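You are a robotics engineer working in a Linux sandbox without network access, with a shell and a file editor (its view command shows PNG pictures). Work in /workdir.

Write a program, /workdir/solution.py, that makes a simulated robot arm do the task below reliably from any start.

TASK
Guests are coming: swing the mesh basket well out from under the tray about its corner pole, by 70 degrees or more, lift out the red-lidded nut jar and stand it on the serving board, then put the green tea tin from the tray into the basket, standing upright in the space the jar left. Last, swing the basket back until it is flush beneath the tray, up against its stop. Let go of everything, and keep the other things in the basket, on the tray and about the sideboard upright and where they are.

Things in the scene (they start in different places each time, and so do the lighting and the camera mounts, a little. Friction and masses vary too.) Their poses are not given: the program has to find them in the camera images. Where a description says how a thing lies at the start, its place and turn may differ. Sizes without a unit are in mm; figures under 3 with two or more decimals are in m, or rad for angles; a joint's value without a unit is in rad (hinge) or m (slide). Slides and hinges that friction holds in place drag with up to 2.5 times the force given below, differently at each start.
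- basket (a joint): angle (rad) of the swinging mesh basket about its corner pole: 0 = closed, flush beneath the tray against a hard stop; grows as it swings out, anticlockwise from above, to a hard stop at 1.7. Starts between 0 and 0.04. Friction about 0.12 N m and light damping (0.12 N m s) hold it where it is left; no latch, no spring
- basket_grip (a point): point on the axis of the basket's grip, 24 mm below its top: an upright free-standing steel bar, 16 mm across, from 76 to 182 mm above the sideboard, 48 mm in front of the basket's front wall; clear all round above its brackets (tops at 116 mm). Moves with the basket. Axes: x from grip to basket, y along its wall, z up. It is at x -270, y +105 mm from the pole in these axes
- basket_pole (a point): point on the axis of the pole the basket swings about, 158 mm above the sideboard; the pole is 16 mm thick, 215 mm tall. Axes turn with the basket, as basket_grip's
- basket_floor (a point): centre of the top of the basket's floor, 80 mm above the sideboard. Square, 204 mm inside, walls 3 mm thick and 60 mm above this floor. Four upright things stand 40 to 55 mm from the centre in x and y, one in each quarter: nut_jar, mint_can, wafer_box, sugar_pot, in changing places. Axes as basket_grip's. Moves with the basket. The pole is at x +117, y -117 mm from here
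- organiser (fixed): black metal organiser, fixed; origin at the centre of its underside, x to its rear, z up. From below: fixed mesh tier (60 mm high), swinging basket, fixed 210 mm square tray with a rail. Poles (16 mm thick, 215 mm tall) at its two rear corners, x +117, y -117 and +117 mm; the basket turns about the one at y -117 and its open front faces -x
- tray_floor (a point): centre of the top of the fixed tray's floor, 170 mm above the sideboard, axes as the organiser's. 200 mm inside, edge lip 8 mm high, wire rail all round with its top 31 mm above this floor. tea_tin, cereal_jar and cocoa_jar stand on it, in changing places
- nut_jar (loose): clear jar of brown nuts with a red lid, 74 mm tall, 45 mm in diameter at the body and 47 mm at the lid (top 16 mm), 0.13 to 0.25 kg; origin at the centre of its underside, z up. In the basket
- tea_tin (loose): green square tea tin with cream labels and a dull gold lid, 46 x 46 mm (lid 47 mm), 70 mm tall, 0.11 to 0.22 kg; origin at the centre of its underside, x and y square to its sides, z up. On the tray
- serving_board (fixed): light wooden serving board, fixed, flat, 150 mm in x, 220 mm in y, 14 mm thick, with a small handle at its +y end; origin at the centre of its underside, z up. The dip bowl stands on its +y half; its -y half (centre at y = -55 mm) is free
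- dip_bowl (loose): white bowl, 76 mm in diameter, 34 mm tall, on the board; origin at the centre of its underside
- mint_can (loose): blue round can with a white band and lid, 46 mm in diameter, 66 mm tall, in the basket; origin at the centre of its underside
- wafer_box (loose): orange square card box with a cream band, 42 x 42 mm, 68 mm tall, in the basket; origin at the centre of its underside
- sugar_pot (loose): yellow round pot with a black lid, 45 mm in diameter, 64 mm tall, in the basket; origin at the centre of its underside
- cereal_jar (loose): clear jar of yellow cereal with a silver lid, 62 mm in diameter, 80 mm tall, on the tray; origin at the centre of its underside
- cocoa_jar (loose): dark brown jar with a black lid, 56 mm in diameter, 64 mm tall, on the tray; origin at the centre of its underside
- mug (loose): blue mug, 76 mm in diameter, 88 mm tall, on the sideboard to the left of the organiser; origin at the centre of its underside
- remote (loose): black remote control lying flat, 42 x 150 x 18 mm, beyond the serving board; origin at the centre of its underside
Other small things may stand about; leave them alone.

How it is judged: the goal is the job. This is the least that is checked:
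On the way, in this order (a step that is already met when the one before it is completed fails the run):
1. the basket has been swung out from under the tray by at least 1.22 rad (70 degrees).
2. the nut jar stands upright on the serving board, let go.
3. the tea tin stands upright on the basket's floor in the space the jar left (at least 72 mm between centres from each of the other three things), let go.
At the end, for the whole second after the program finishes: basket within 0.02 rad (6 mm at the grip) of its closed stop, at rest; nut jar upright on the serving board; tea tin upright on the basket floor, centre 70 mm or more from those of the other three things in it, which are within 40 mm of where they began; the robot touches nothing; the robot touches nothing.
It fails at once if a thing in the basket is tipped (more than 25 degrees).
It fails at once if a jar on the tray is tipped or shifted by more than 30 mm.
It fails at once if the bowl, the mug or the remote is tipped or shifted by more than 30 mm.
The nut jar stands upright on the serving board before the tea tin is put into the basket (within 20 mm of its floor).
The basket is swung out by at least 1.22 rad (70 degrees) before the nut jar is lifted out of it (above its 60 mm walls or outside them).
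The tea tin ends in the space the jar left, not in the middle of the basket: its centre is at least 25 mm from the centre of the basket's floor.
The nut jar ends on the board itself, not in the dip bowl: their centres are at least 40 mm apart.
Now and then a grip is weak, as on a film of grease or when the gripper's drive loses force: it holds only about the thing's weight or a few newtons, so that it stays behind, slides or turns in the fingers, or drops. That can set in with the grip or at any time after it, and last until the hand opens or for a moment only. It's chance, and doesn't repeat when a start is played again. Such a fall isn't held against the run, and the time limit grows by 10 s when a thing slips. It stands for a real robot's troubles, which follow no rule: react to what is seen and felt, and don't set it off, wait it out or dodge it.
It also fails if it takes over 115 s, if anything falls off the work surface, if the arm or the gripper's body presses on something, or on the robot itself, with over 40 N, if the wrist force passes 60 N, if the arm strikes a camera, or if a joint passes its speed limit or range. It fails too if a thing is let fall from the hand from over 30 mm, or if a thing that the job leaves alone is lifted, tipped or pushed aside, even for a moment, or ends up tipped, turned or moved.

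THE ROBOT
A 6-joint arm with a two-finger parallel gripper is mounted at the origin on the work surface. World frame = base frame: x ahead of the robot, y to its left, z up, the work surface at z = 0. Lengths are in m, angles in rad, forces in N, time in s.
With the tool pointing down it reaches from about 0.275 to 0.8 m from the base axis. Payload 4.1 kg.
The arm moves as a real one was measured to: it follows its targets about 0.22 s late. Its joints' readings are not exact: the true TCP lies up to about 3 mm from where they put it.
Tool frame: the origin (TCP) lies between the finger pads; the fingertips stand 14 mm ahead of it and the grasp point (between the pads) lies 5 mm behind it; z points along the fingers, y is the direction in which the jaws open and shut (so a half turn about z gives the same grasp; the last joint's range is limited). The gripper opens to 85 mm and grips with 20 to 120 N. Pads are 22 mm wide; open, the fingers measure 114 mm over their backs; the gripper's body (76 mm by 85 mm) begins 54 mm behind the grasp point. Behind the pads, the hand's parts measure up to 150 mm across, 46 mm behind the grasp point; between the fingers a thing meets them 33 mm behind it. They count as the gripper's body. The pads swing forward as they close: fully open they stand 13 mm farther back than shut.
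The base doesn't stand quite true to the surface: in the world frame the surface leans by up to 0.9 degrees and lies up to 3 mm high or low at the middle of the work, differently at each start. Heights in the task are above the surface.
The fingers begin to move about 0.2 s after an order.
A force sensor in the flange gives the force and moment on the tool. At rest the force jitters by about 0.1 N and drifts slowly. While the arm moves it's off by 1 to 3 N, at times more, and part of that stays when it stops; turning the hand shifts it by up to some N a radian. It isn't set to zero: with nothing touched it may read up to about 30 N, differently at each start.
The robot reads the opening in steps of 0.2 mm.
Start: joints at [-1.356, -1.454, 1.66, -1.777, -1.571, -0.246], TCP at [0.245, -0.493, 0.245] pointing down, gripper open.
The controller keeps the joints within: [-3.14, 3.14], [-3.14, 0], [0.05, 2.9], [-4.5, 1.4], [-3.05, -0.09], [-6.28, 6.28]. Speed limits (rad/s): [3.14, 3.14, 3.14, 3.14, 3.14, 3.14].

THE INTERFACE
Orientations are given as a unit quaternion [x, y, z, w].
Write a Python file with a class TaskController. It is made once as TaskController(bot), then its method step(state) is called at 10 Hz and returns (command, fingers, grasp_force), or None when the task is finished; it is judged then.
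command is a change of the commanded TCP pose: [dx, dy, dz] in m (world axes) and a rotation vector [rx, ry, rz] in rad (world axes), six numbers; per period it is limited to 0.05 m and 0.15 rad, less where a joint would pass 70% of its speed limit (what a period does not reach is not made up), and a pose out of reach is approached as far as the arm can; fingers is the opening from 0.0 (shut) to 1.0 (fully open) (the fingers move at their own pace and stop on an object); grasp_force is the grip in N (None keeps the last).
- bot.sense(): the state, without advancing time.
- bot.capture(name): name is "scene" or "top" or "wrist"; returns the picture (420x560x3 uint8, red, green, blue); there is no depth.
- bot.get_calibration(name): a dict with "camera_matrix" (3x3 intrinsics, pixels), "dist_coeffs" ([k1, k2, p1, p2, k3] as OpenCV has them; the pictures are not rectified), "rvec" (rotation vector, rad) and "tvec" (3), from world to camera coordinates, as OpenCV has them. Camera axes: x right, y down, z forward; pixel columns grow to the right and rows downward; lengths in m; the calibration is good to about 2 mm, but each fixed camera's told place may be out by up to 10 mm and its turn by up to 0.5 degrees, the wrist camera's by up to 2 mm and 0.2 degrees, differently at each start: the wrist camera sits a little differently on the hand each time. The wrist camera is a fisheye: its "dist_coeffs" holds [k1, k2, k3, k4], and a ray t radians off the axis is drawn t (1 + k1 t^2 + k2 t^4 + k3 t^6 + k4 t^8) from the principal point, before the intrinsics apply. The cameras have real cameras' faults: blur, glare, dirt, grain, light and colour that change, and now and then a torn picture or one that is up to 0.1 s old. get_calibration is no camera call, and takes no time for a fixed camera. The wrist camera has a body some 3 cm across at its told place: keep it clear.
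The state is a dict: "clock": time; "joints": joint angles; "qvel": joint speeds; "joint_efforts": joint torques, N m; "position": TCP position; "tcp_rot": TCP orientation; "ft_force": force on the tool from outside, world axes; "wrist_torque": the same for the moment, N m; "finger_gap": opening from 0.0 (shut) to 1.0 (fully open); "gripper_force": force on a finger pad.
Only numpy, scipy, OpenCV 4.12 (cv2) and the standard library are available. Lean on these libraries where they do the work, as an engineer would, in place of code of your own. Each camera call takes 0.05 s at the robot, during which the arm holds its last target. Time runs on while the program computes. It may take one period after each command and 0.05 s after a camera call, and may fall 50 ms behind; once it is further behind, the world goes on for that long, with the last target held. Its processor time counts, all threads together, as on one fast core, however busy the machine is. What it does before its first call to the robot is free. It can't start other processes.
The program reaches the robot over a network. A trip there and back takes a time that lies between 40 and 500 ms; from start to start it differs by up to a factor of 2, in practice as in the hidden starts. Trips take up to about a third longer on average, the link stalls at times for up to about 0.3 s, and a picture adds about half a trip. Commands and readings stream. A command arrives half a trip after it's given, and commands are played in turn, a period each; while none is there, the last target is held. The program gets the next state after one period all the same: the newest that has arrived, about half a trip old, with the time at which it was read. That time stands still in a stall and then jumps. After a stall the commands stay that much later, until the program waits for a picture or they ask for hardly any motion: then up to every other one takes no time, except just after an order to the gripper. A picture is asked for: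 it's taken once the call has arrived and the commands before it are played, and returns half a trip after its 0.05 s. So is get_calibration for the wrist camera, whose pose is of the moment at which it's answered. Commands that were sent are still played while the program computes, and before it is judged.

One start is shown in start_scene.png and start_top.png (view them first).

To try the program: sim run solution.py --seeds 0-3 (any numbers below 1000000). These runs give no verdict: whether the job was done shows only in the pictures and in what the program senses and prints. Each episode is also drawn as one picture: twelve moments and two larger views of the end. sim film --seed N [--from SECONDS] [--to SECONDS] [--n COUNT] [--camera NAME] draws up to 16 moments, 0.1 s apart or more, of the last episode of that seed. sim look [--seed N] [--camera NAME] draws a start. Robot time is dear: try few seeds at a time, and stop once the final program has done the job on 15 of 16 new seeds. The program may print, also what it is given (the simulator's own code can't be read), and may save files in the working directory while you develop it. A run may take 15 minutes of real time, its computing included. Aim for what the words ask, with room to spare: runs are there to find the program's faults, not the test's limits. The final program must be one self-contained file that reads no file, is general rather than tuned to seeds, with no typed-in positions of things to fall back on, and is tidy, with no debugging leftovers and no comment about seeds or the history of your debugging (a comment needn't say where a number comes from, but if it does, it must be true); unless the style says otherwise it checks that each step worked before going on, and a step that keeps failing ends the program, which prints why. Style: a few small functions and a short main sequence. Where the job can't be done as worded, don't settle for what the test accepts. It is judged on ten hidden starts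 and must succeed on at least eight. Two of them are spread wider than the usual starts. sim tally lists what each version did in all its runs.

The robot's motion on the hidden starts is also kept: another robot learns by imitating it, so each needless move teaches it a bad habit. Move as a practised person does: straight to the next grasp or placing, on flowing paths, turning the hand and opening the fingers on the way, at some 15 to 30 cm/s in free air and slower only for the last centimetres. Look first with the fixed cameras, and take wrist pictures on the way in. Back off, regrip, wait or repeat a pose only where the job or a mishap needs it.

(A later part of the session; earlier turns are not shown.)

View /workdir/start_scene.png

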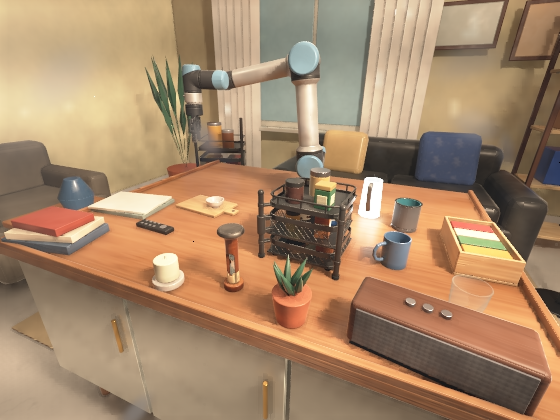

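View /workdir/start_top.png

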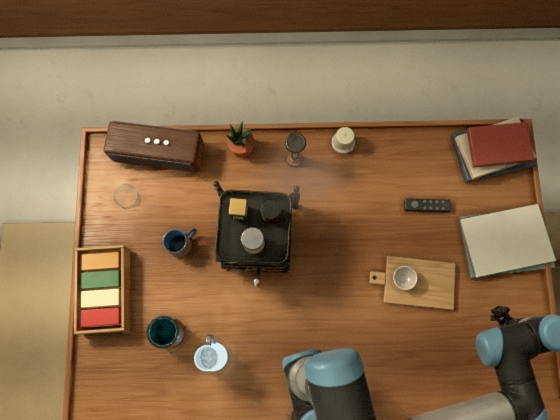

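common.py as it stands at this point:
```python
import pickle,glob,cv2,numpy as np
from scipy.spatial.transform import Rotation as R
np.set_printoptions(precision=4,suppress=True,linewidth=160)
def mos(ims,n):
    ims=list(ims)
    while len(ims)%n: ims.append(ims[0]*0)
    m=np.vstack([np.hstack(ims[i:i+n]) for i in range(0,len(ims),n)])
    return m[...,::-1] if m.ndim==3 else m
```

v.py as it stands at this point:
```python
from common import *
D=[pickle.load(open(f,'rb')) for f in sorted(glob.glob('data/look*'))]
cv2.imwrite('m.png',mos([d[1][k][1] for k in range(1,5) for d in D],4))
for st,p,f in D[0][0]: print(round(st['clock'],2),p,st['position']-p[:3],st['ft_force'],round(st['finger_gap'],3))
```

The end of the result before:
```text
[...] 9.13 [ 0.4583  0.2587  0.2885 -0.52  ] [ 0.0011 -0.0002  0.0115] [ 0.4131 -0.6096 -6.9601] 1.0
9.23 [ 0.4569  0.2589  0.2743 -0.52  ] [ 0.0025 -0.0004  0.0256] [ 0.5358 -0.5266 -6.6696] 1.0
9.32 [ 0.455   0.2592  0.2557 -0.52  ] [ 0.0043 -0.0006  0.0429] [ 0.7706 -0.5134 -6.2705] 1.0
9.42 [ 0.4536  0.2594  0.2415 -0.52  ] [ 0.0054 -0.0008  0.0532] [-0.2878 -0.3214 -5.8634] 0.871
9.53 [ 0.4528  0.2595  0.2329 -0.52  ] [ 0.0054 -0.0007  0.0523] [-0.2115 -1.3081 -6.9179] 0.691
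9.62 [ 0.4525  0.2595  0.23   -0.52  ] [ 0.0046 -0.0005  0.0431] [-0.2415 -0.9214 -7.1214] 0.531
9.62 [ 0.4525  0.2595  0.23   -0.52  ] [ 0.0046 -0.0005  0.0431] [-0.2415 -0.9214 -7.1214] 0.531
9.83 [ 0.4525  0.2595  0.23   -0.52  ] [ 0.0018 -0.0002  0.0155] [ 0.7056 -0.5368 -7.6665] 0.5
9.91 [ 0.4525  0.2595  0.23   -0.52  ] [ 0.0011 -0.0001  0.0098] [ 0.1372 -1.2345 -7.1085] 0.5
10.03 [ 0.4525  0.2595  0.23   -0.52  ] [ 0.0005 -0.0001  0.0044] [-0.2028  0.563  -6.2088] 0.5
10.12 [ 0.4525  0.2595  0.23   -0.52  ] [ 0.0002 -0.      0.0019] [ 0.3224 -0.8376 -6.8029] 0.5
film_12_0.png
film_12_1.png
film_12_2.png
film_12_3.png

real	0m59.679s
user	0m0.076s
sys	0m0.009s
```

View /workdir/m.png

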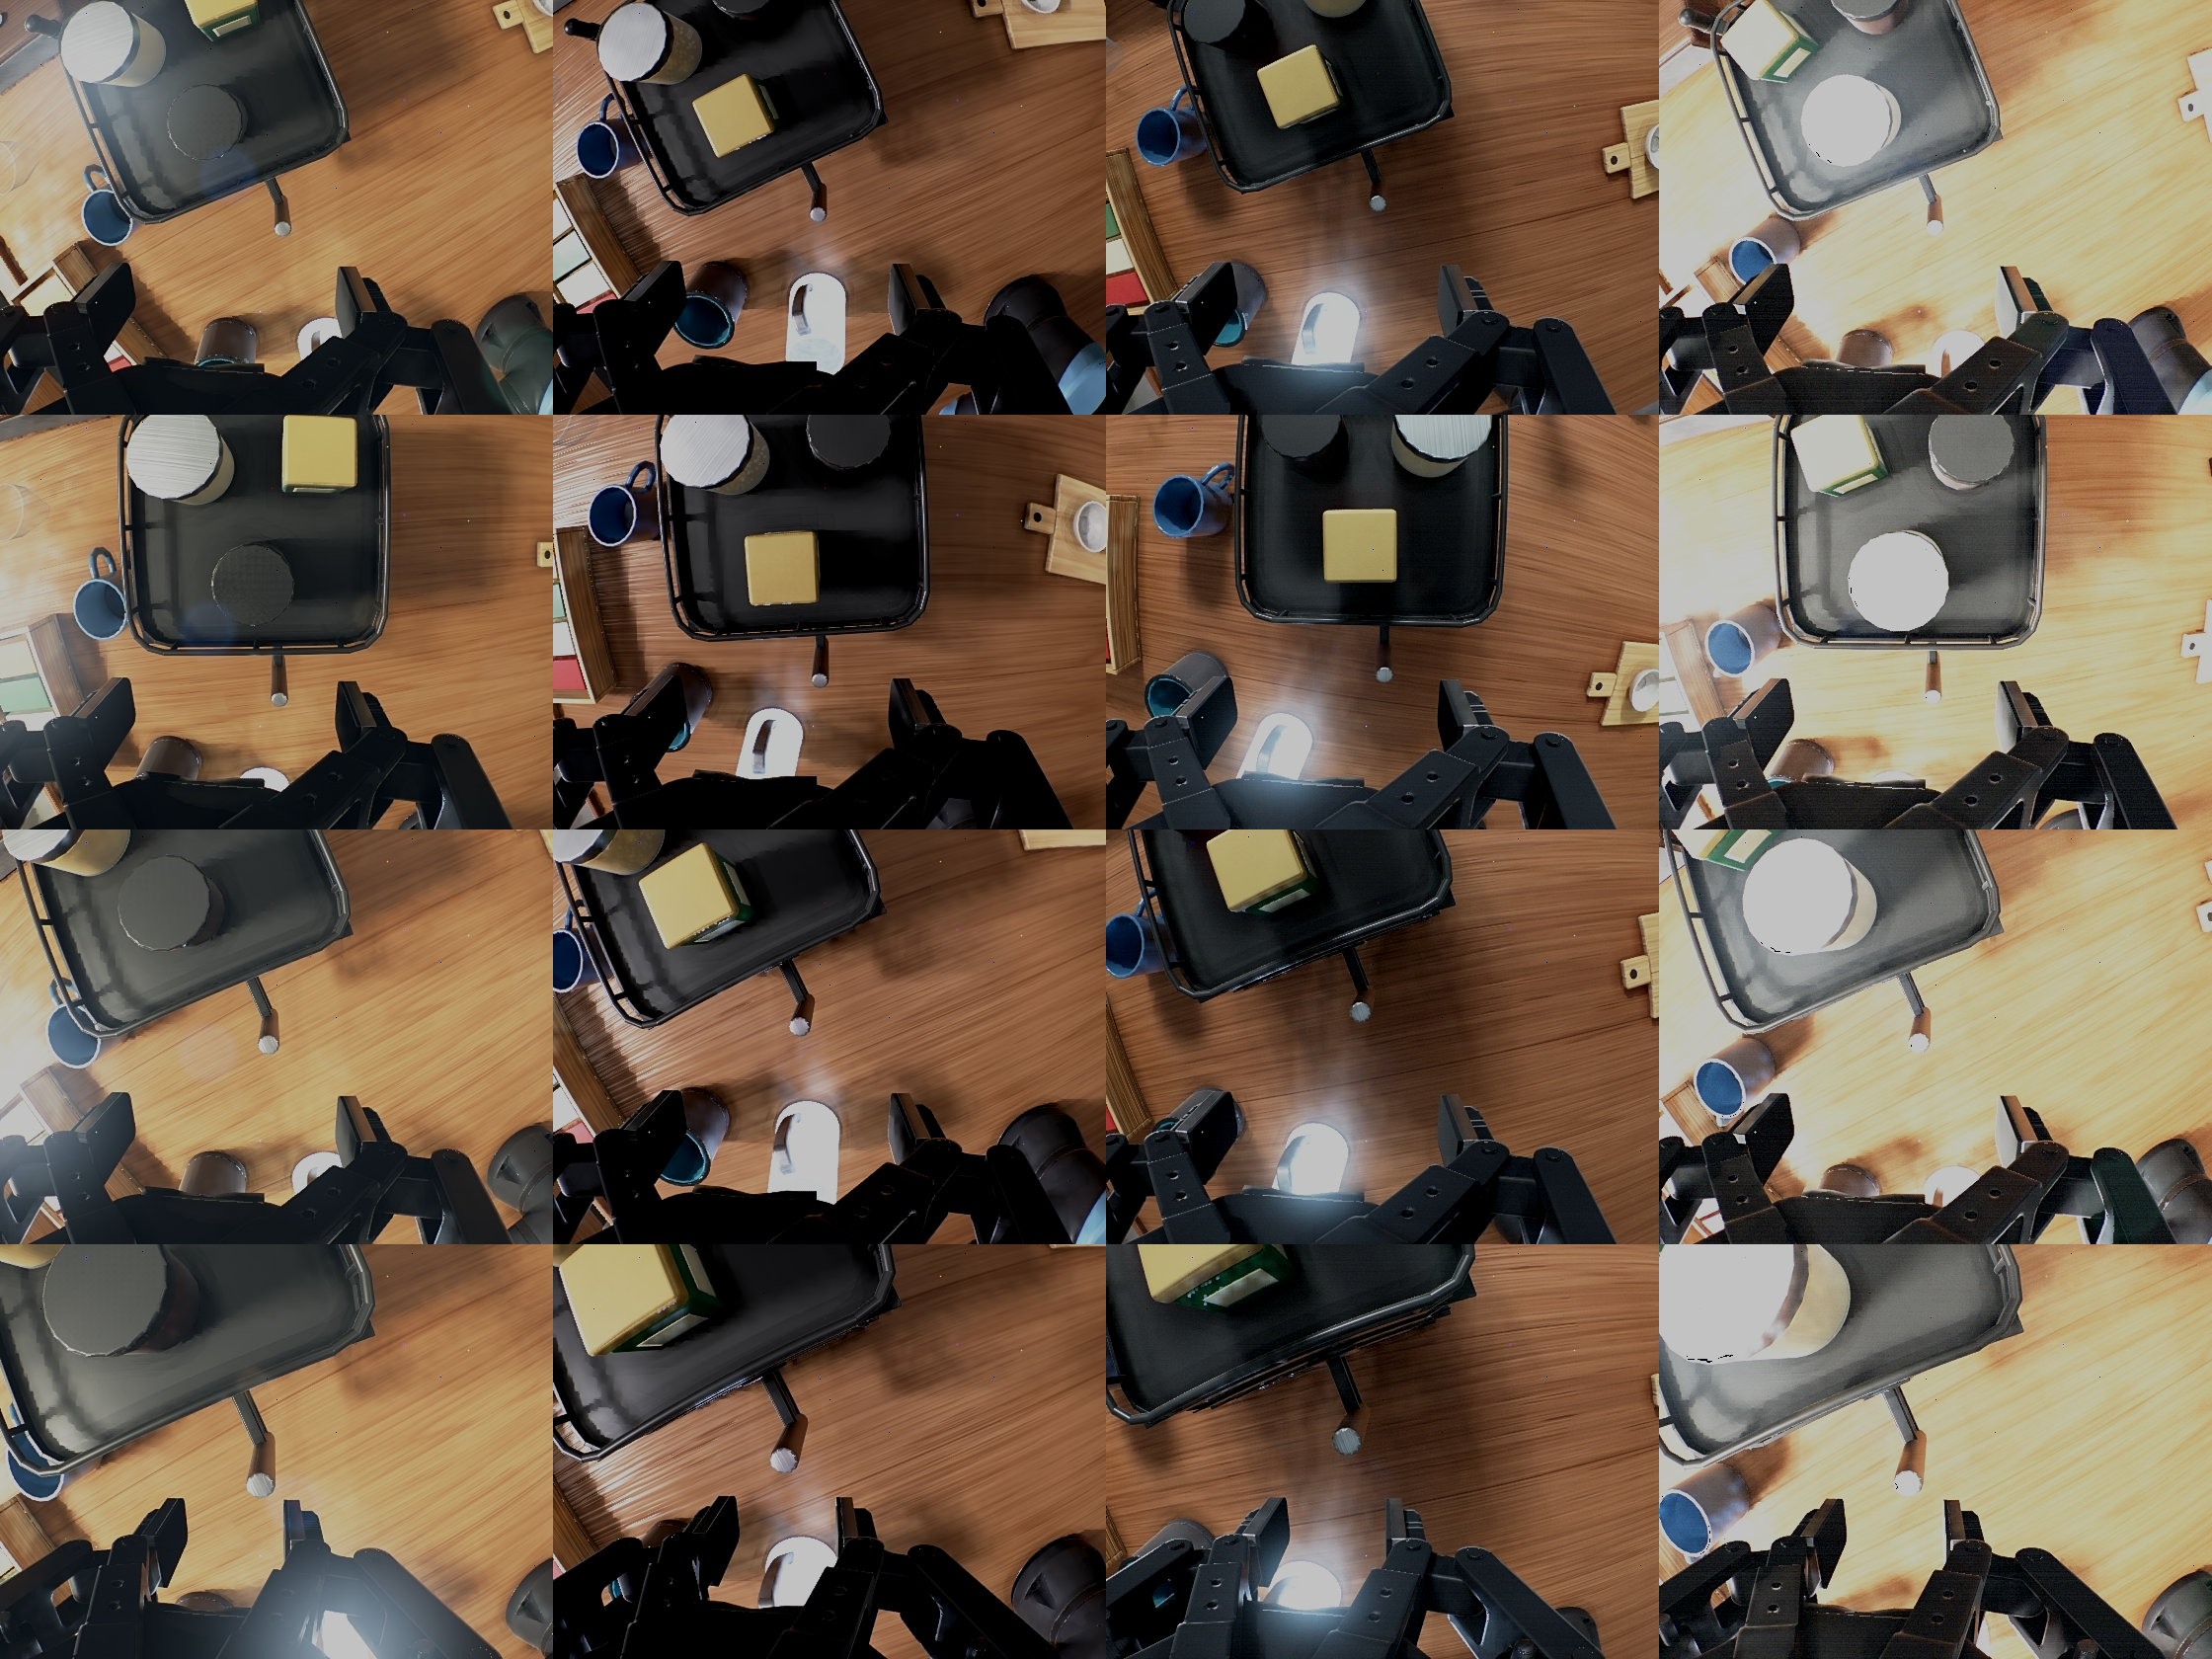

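```bash
cd /workdir; cat > vis.py <<'E'
from collections import namedtuple
import cv2
import numpy as np
from scipy.ndimage import map_coordinates
from scipy.optimize import minimize
from scipy.spatial.transform import Rotation
cv2.setNumThreads(1)
Fit = namedtuple("Fit", "xy yaw z score")

def turned(points, angle):
    c, s = np.cos(angle), np.sin(angle)
    return np.asarray(points) @ np.array([[c, s], [-s, c]])

def outline(half_x, half_y, radius, count=96):
    """Evenly spaced points, anticlockwise, round a rectangle with rounded corners."""
    a = np.linspace(0, 2 * np.pi, 64, endpoint=False) + np.pi / 64
    d = np.c_[np.cos(a), np.sin(a)]
    loop = np.sign(d) * [half_x - radius, half_y - radius] + radius * d
    loop = np.vstack([loop, loop[:1]])
    s = np.r_[0, np.cumsum(np.linalg.norm(np.diff(loop, axis=0), axis=1))]
    at = np.linspace(0, s[-1], count, endpoint=False)
    return np.column_stack([np.interp(at, s, c) for c in loop.T])

def disc(r): return outline(r,r,r,48)

class View:
    def __init__(self, image, cal, fisheye):
        self.image, self.fisheye = image, fisheye
        self.K, self.dist = cal["camera_matrix"], cal["dist_coeffs"]
        self.rvec, self.tvec = np.array(cal["rvec"]), np.array(cal["tvec"])
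        self.eye = -Rotation.from_rotvec(self.rvec).inv().apply(self.tvec)
    def pixels(self, points):
        flat = np.ascontiguousarray(points, float).reshape(-1, 1, 3)
        project = cv2.fisheye.projectPoints if self.fisheye else cv2.projectPoints
        uv = project(flat, self.rvec, self.tvec, self.K, self.dist)[0]
        return uv.reshape(np.shape(points)[:-1] + (2,)).astype(np.float32)
    def plan(self, feature, centre, z, reach, step):
        cells = int(2 * reach / step / 4) + 2
        ticks = (np.arange(cells) - (cells - 1) / 2) * 4 * step
        x, y = np.meshgrid(centre[0] + ticks, centre[1] + ticks)
        uv = cv2.resize(self.pixels(np.dstack([x, y, np.full_like(x, z)])), None, fx=4, fy=4)
        shrink = np.median(np.linalg.norm(np.diff(uv, axis=0), axis=2))
        image = cv2.GaussianBlur(self.image.astype(np.float32), (0, 0), max(0.4 * shrink, 0.5))
        return cv2.remap(feature(*cv2.split(image)), uv, None, cv2.INTER_LINEAR, borderValue=np.nan)

def slopes(plan):
    plan = cv2.GaussianBlur(plan, (5, 5), 0.9)
    return np.nan_to_num(np.dstack([cv2.Sobel(plan, -1, 1, 0), cv2.Sobel(plan, -1, 0, 1)]) / 8)

def edges(plan, knee):
    g = slopes(plan)
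    return g / np.hypot(np.linalg.norm(g, axis=2, keepdims=True), knee)

def search(view, feature, shape, z, near, reach, step, yaws):
    size = np.linalg.norm(shape, axis=1).max()
    g = edges(view.plan(feature, near, z, reach + size + 3 * step, step), 0.04)
    half = int(size / step) + 3
    fits = []
    for yaw in yaws:
        mask = np.zeros((2 * half + 1,) * 2, np.uint8)
        cv2.fillPoly(mask, [np.int32((turned(shape, yaw) / step + half) * 16)], 255, cv2.LINE_8, 4)
        t = slopes(mask.astype(np.float32))
        _, score, _, at = cv2.minMaxLoc(cv2.matchTemplate(g, t / np.linalg.norm(t, axis=2).sum(), cv2.TM_CCORR))
        fits.append(Fit(near + (np.array(at) + half - (len(g) - 1) / 2) * step, yaw, z, score))
    return max(fits, key=lambda f: f.score)

def refine(view, feature, shape, fit, step, free_height=False):
    size = np.linalg.norm(shape, axis=1).max()
    g = edges(view.plan(feature, fit.xy, fit.z, 1.1*size + 8 * step, step), 0.08)
    inward = turned(np.roll(shape, -1, 0) - np.roll(shape, 1, 0), np.pi / 2)
    inward /= np.linalg.norm(inward, axis=1, keepdims=True)
    def cost(p):
        yaw = fit.yaw + p[2] * step / size
        at = (turned(shape, yaw) * (1 / step + p[3] / size) + p[:2] + (len(g) - 1) / 2).T[::-1]
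        n = turned(inward, yaw)
        return -sum(map_coordinates(g[..., k], at, order=1) @ n[:, k] for k in (0, 1)) / len(shape)
    best = min((minimize(cost, s, method="Nelder-Mead", options=dict(initial_simplex=s + np.vstack([np.zeros(4), 1.5*np.eye(4)]), xatol=0.05, fatol=1e-3))
        for s in ([np.array([0,0,0,k]) for k in ((-3,0,3) if free_height else (0,))])), key=lambda r: r.fun)
    p = best.x
    scale = 1 + p[3] * step / size 
    if not free_height: scale=1
    x = view.eye + (np.r_[fit.xy + p[:2] * step, fit.z] - view.eye) / scale
    return Fit(x[:2], fit.yaw + p[2] * step / size, x[2], -best.fun)

def black(r, g, b): return -np.log(np.maximum(r - 0.7 * b, 0) + 15)
def dark(r,g,b): return -np.log(r+15)
def pale(r, g, b): return np.log(g + 15)
def steel(r,g,b): return np.log(b+15)
def gold(r,g,b): return np.log(np.maximum(np.minimum(r,g)-.7*b,0)+15)
def red(r,g,b): return np.log((r+15)/(g+15))
def draw(v,im,shape,f,k=1,col=(0,255,0)):
    p=turned(shape,f.yaw)+f.xy
    for u in v.pixels(np.c_[p,p[:,0]*0+f.z]): cv2.circle(im,tuple(np.int32(((u+.5)*k-.5)*16)),12,col,-1,cv2.LINE_AA,4)
E
cat > v.py <<'E'
from common import *
from vis import *
import time
D=[pickle.load(open(f,'rb')) for f in sorted(glob.glob('data/look*'))]
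o=[]
for d in D:
    v=View(*d[1][0][1:3],False)
    RAIL=outline(.107,.107,.025)
    a=search(v,black,RAIL,.19,np.array([.58,.12]),.25,.005,np.arange(-.48,.5,.08)); a=refine(v,black,RAIL,a,.003);print(a)
    for k in range(1,4):
        v=View(*d[1][k][1:3],True); t=time.time()
        for ft in (black,dark):
            f=search(v,ft,RAIL,.198,a.xy,.03,.002,a.yaw+np.arange(-.08,.081,.02)); f=refine(v,ft,RAIL,f,.001,True)
            print('  ',k,ft.__name__,np.r_[f.xy,f.yaw,f.z,f.score],end='')
        g=search(v,steel,disc(.008),f.z-.016,f.xy+turned([-.155,-.015],f.yaw),.015,.001,[0]); g=refine(v,steel,disc(.008),g,.0007)
        print('  grip',g.xy,turned(g.xy-f.xy,-f.yaw),round(g.score,2))
        im=v.image.copy(); draw(v,im,RAIL,f); draw(v,im,disc(.008),g); o.append(im)
cv2.imwrite('m.png',mos(o,3))
E
python3 v.py
```

View /workdir/m.png

```text
Fit(xy=array([0.6117, 0.2451]), yaw=np.float64(-0.12129443699101036), z=np.float64(0.18999999999999995), score=np.float64(0.7415161582154957))
   1 black [ 0.6047  0.2482 -0.121   0.191   0.5342]   1 dark [ 0.6085  0.2473 -0.1202  0.1927  0.4844]  grip [0.4463 0.2513] [-0.1615 -0.0155] 0.87
   2 black [ 0.6035  0.2472 -0.1334  0.1921  0.6672]   2 dark [ 0.6032  0.2469 -0.1311  0.1917  0.6463]  grip [0.4458 0.2508] [-0.1566 -0.0167] 0.81
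   3 black [ 0.6026  0.2342 -0.113   0.1926  0.3977]   3 dark [ 0.6024  0.234  -0.1078  0.1933  0.3732]  grip [0.4465 0.2506] [-0.1568 -0.0002] 0.87
Fit(xy=array([0.5137, 0.2309]), yaw=np.float64(0.025408833829919427), z=np.float64(0.18999999999999995), score=np.float64(0.7293310384494195))
   1 black [0.5164 0.2438 0.0243 0.1906 0.5631]   1 dark [0.5157 0.2282 0.032  0.1981 0.38  ]  grip [0.362 0.228] [-0.1537  0.0047] 0.91
   2 black [0.5139 0.2439 0.0154 0.1896 0.6423]   2 dark [0.5214 0.2436 0.0095 0.1906 0.5685]  grip [0.3605 0.2293] [-0.161  -0.0128] 0.86
   3 black [0.5138 0.2342 0.0165 0.1821 0.3963]   3 dark [0.5136 0.2397 0.0108 0.1718 0.4281]  grip [0.3566 0.2318] [-0.1571 -0.0062] 0.91
Fit(xy=array([0.5353, 0.24  ]), yaw=np.float64(0.14916556202386813), z=np.float64(0.18999999999999995), score=np.float64(0.7138341918678538))
   1 black [0.5515 0.2255 0.1177 0.1924 0.5071]   1 dark [0.551  0.2247 0.1156 0.1902 0.5037]  grip [0.3973 0.1911] [-0.1566 -0.0156] 0.96
   2 black [0.5502 0.225  0.1231 0.1919 0.6074]   2 dark [0.5587 0.2269 0.1235 0.1922 0.4952]  grip [0.3962 0.1905] [-0.1657 -0.0161] 0.95
   3 black [0.5481 0.2223 0.1199 0.1759 0.416 ]   3 dark [0.5478 0.225  0.1259 0.1885 0.3679]  grip [0.3977 0.1909] [-0.1532 -0.015 ] 0.95
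Fit(xy=array([0.6135, 0.2016]), yaw=np.float64(-0.1432333688672062), z=np.float64(0.18999999999999995), score=np.float64(0.6843866160651996))
   1 black [ 0.6141  0.2113 -0.1616  0.1856  0.5371]   1 dark [ 0.6142  0.2047 -0.159   0.1962  0.4993]  grip [0.4512 0.2104] [-0.1618 -0.0202] 0.57
   2 black [ 0.6104  0.2056 -0.1439  0.1955  0.5885]   2 dark [ 0.6115  0.2046 -0.1528  0.1949  0.5864]  grip [0.4498 0.2107] [-0.1608 -0.0186] 0.57
   3 black [ 0.6146  0.2039 -0.1632  0.1982  0.4617]   3 dark [ 0.6142  0.2038 -0.1635  0.197   0.4669]  grip [0.4511 0.2101] [-0.162  -0.0204] 0.62
```

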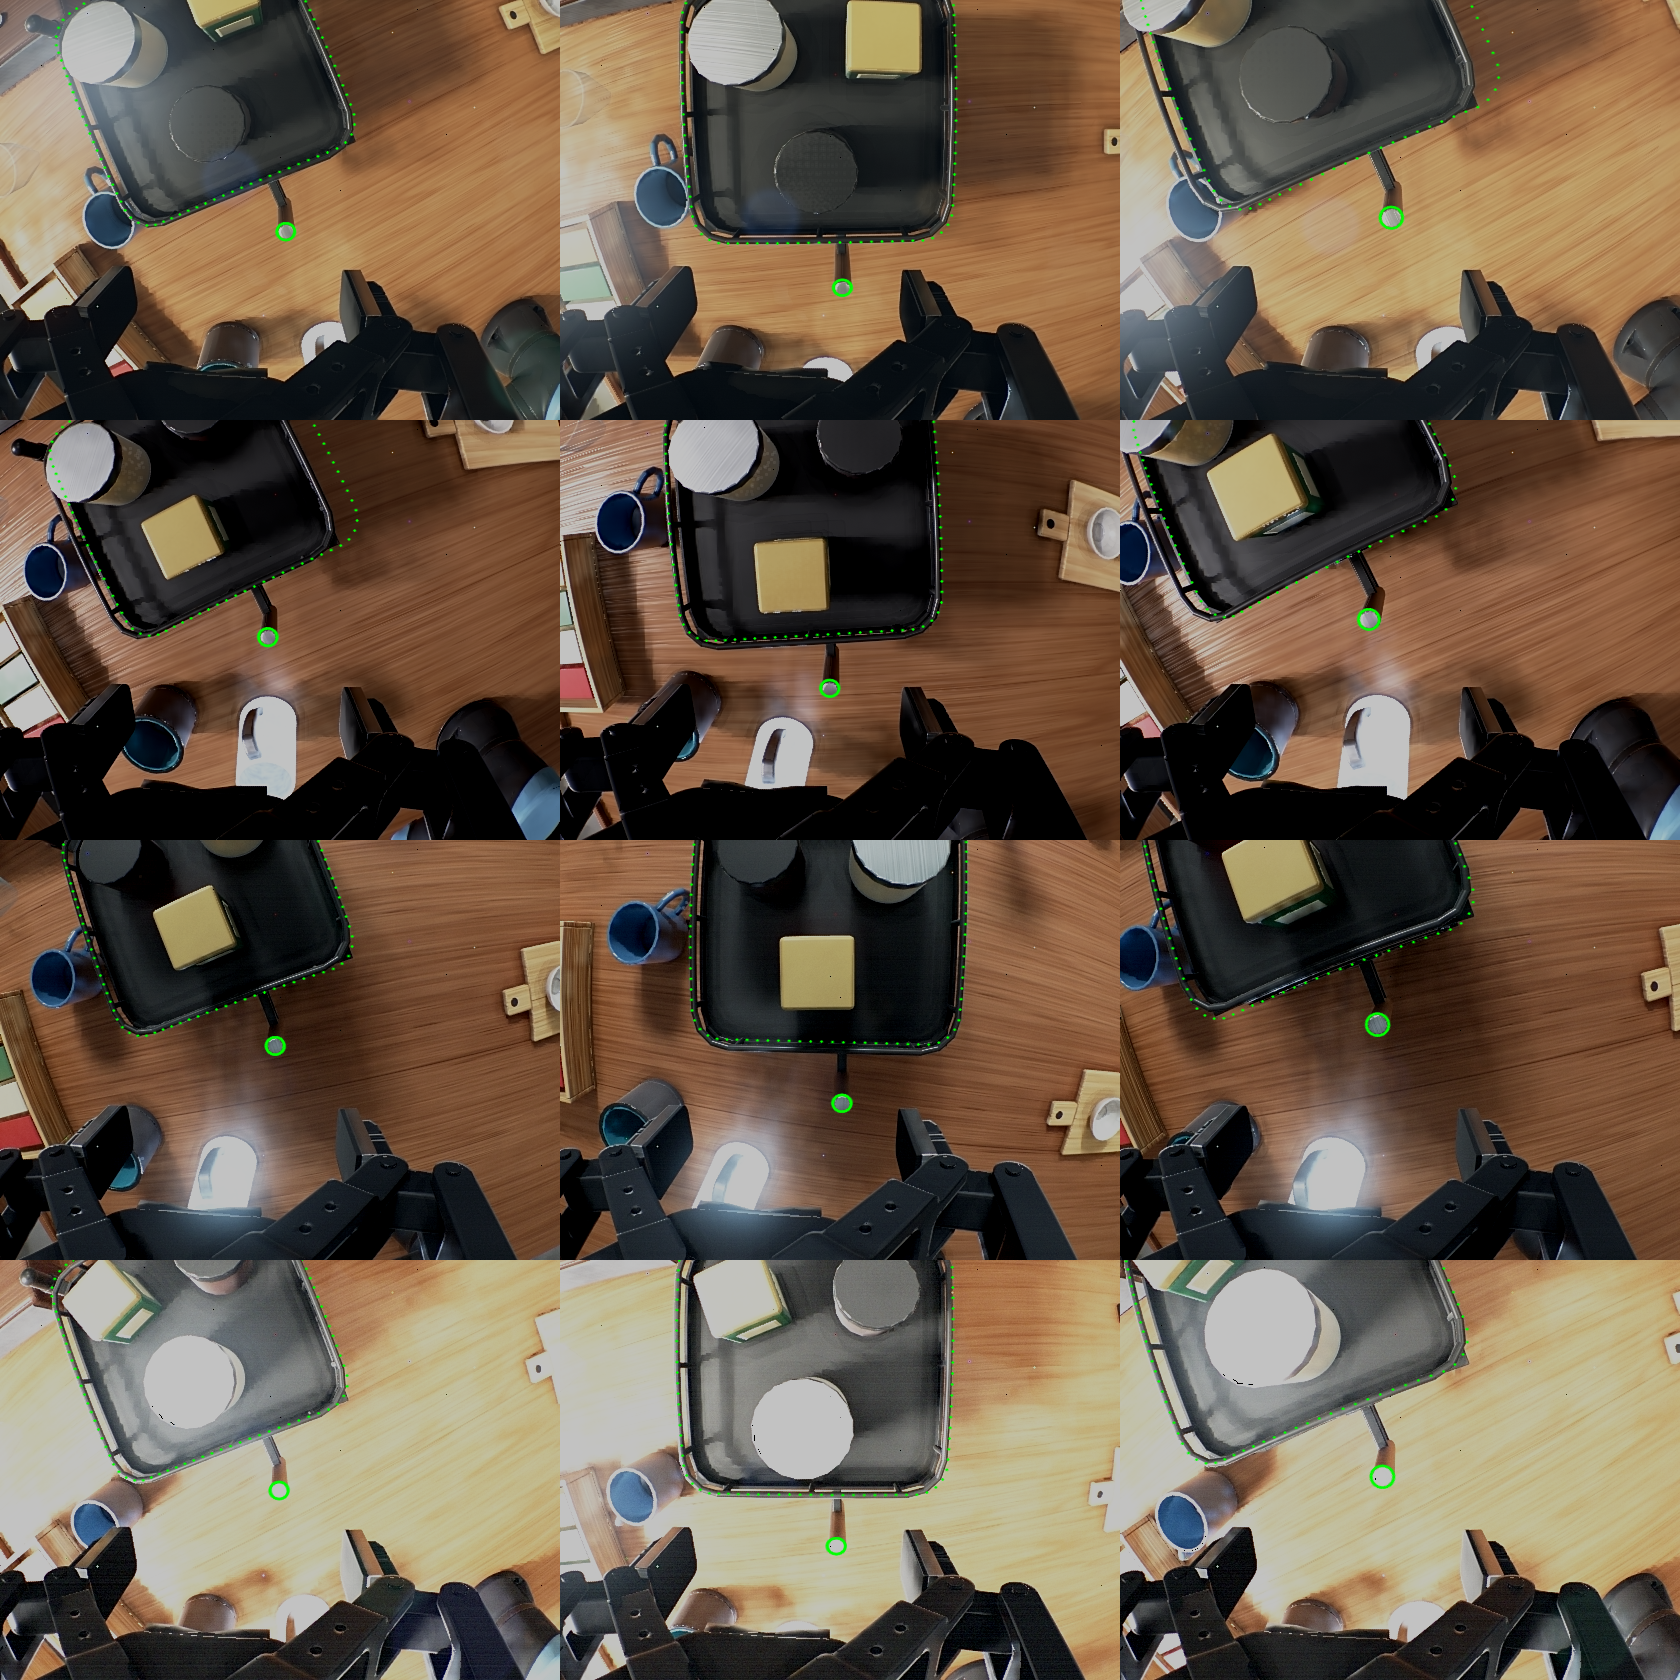

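```bash
cd /workdir; cat >> vis.py <<'E'
def solid_black(r,g,b): return cv2.morphologyEx(black(r,g,b),cv2.MORPH_CLOSE,cv2.getStructuringElement(cv2.MORPH_ELLIPSE,(17,17)))
def solid_dark(r,g,b): return cv2.morphologyEx(dark(r,g,b),cv2.MORPH_CLOSE,cv2.getStructuringElement(cv2.MORPH_ELLIPSE,(17,17)))
def solid_both(r,g,b): return cv2.morphologyEx((black(r,g,b)+dark(r,g,b))/2,cv2.MORPH_CLOSE,cv2.getStructuringElement(cv2.MORPH_ELLIPSE,(17,17)))
E
cat > v.py <<'E'
from common import *
from vis import *
import time
D=[pickle.load(open(f,'rb')) for f in sorted(glob.glob('data/look*'))]
o=[]
for d in D:
    v=View(*d[1][0][1:3],False)
    RAIL=outline(.105,.105,.025)
    a=search(v,black,RAIL,.19,np.array([.58,.12]),.25,.005,np.arange(-.48,.5,.08)); a=refine(v,black,RAIL,a,.003);print(a)
    A=[];b=[]
    for k in range(1,5):
        v=View(*d[1][k][1:3],True); t=time.time()
        for ft in (solid_black,solid_dark,solid_both) if k<3 else ():
            f=search(v,ft,RAIL,.198,a.xy,.03,.003,a.yaw+np.arange(-.08,.081,.02)); f=refine(v,ft,RAIL,f,.002,True);f=refine(v,ft,RAIL,f,.001,True)
            print('  ',k,ft.__name__,np.r_[f.xy,f.yaw,f.z,f.score],end='')
        g=search(v,steel,disc(.008),f.z-.016,f.xy+turned([-.155,-.015],f.yaw),.015,.001,[0]); g=refine(v,steel,disc(.008),g,.0007)
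        print('  grip',g.xy,turned(g.xy-f.xy,-f.yaw),round(g.score,2))
        u=np.r_[g.xy,g.z]-v.eye;u/=np.linalg.norm(u);M=np.eye(3)-np.outer(u,u);A.append(M);b.append(M@v.eye)
        im=v.image.copy(); draw(v,im,RAIL,f); draw(v,im,disc(.008),g); o.append(im)
    print('tri',np.linalg.lstsq(np.vstack(A),np.hstack(b))[0])
cv2.imwrite('m.png',mos(o,4))
E
python3 v.py
```

```text
Fit(xy=array([0.6119, 0.2449]), yaw=np.float64(-0.11624425351401341), z=np.float64(0.18999999999999995), score=np.float64(0.7426464192427714))
   1 solid_black [ 0.6046  0.2468 -0.1407  0.2005  0.4866]   1 solid_dark [ 0.6077  0.2464 -0.1223  0.1982  0.4369]   1 solid_both [ 0.6044  0.2469 -0.1412  0.2003  0.4642]  grip [0.4486 0.2501] [-0.1547 -0.0188] 0.87
   2 solid_black [ 0.6027  0.247  -0.1215  0.1954  0.6065]   2 solid_dark [ 0.6023  0.2468 -0.1259  0.1952  0.6114]   2 solid_both [ 0.6027  0.2471 -0.1213  0.1958  0.6038]  grip [0.4478 0.2505] [-0.1541 -0.0154] 0.81
  grip [0.4471 0.2502] [-0.1548 -0.0158] 0.87
  grip [0.4475 0.2504] [-0.1544 -0.0155] 0.82
tri [0.4467 0.2508 0.1777]
Fit(xy=array([0.514, 0.231]), yaw=np.float64(0.020475633690885134), z=np.float64(0.18999999999999995), score=np.float64(0.7292422875021302))
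   1 solid_black [0.5141 0.243  0.0195 0.1971 0.4933]   1 solid_dark [0.5143 0.2424 0.0162 0.1968 0.4899]   1 solid_both [0.5143 0.243  0.0205 0.197  0.4969]  grip [0.3616 0.2282] [-0.153  -0.0116] 0.91
   2 solid_black [0.5134 0.2436 0.0222 0.194  0.5961]   2 solid_dark [0.5135 0.2434 0.0236 0.1936 0.6046]   2 solid_both [0.5135 0.2434 0.0232 0.1936 0.5988]  grip [0.3619 0.2292] [-0.1519 -0.0107] 0.86
  grip [0.3607 0.228 ] [-0.1531 -0.0118] 0.91
  grip [0.361  0.2277] [-0.1529 -0.0121] 0.91
tri [0.3595 0.2293 0.1721]
Fit(xy=array([0.5354, 0.2399]), yaw=np.float64(0.15303337144503673), z=np.float64(0.18999999999999995), score=np.float64(0.7133318832644641))
   1 solid_black [0.5506 0.224  0.1189 0.1976 0.4898]   1 solid_dark [0.5496 0.2239 0.1233 0.1934 0.5143]   1 solid_both [0.5498 0.2247 0.1348 0.1947 0.4989]  grip [0.3984 0.1908] [-0.1546 -0.0132] 0.96
   2 solid_black [0.5457 0.2209 0.1278 0.1841 0.566 ]   2 solid_dark [0.5428 0.224  0.1276 0.1755 0.591 ]   2 solid_both [0.5462 0.2207 0.1335 0.1845 0.5892]  grip [0.3929 0.1898] [-0.1561 -0.0101] 0.95
  grip [0.3969 0.1913] [-0.1519 -0.0092] 0.95
  grip [0.3971 0.1916] [-0.1517 -0.0089] 0.92
tri [0.3993 0.1903 0.1816]
Fit(xy=array([0.622 , 0.1997]), yaw=np.float64(-0.15295652626069783), z=np.float64(0.18999999999999995), score=np.float64(0.651423422125475))
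   1 solid_black [ 0.6135  0.21   -0.1613  0.1913  0.5338]   1 solid_dark [ 0.6134  0.2043 -0.1542  0.2005  0.4964]   1 solid_both [ 0.6128  0.2103 -0.1574  0.1898  0.5121]  grip [0.4493 0.2115] [-0.1617 -0.0244] 0.57
   2 solid_black [ 0.6138  0.2001 -0.1515  0.1872  0.628 ]   2 solid_dark [ 0.6114  0.2042 -0.1531  0.1987  0.5986]   2 solid_both [ 0.6109  0.2048 -0.1468  0.1997  0.5812]  grip [0.4523 0.2102] [-0.1577 -0.0179] 0.57
  grip [0.4518 0.2096] [-0.1581 -0.0185] 0.62
  grip [0.452  0.2096] [-0.1579 -0.0185] 0.65
tri [0.4514 0.2102 0.1815]
```

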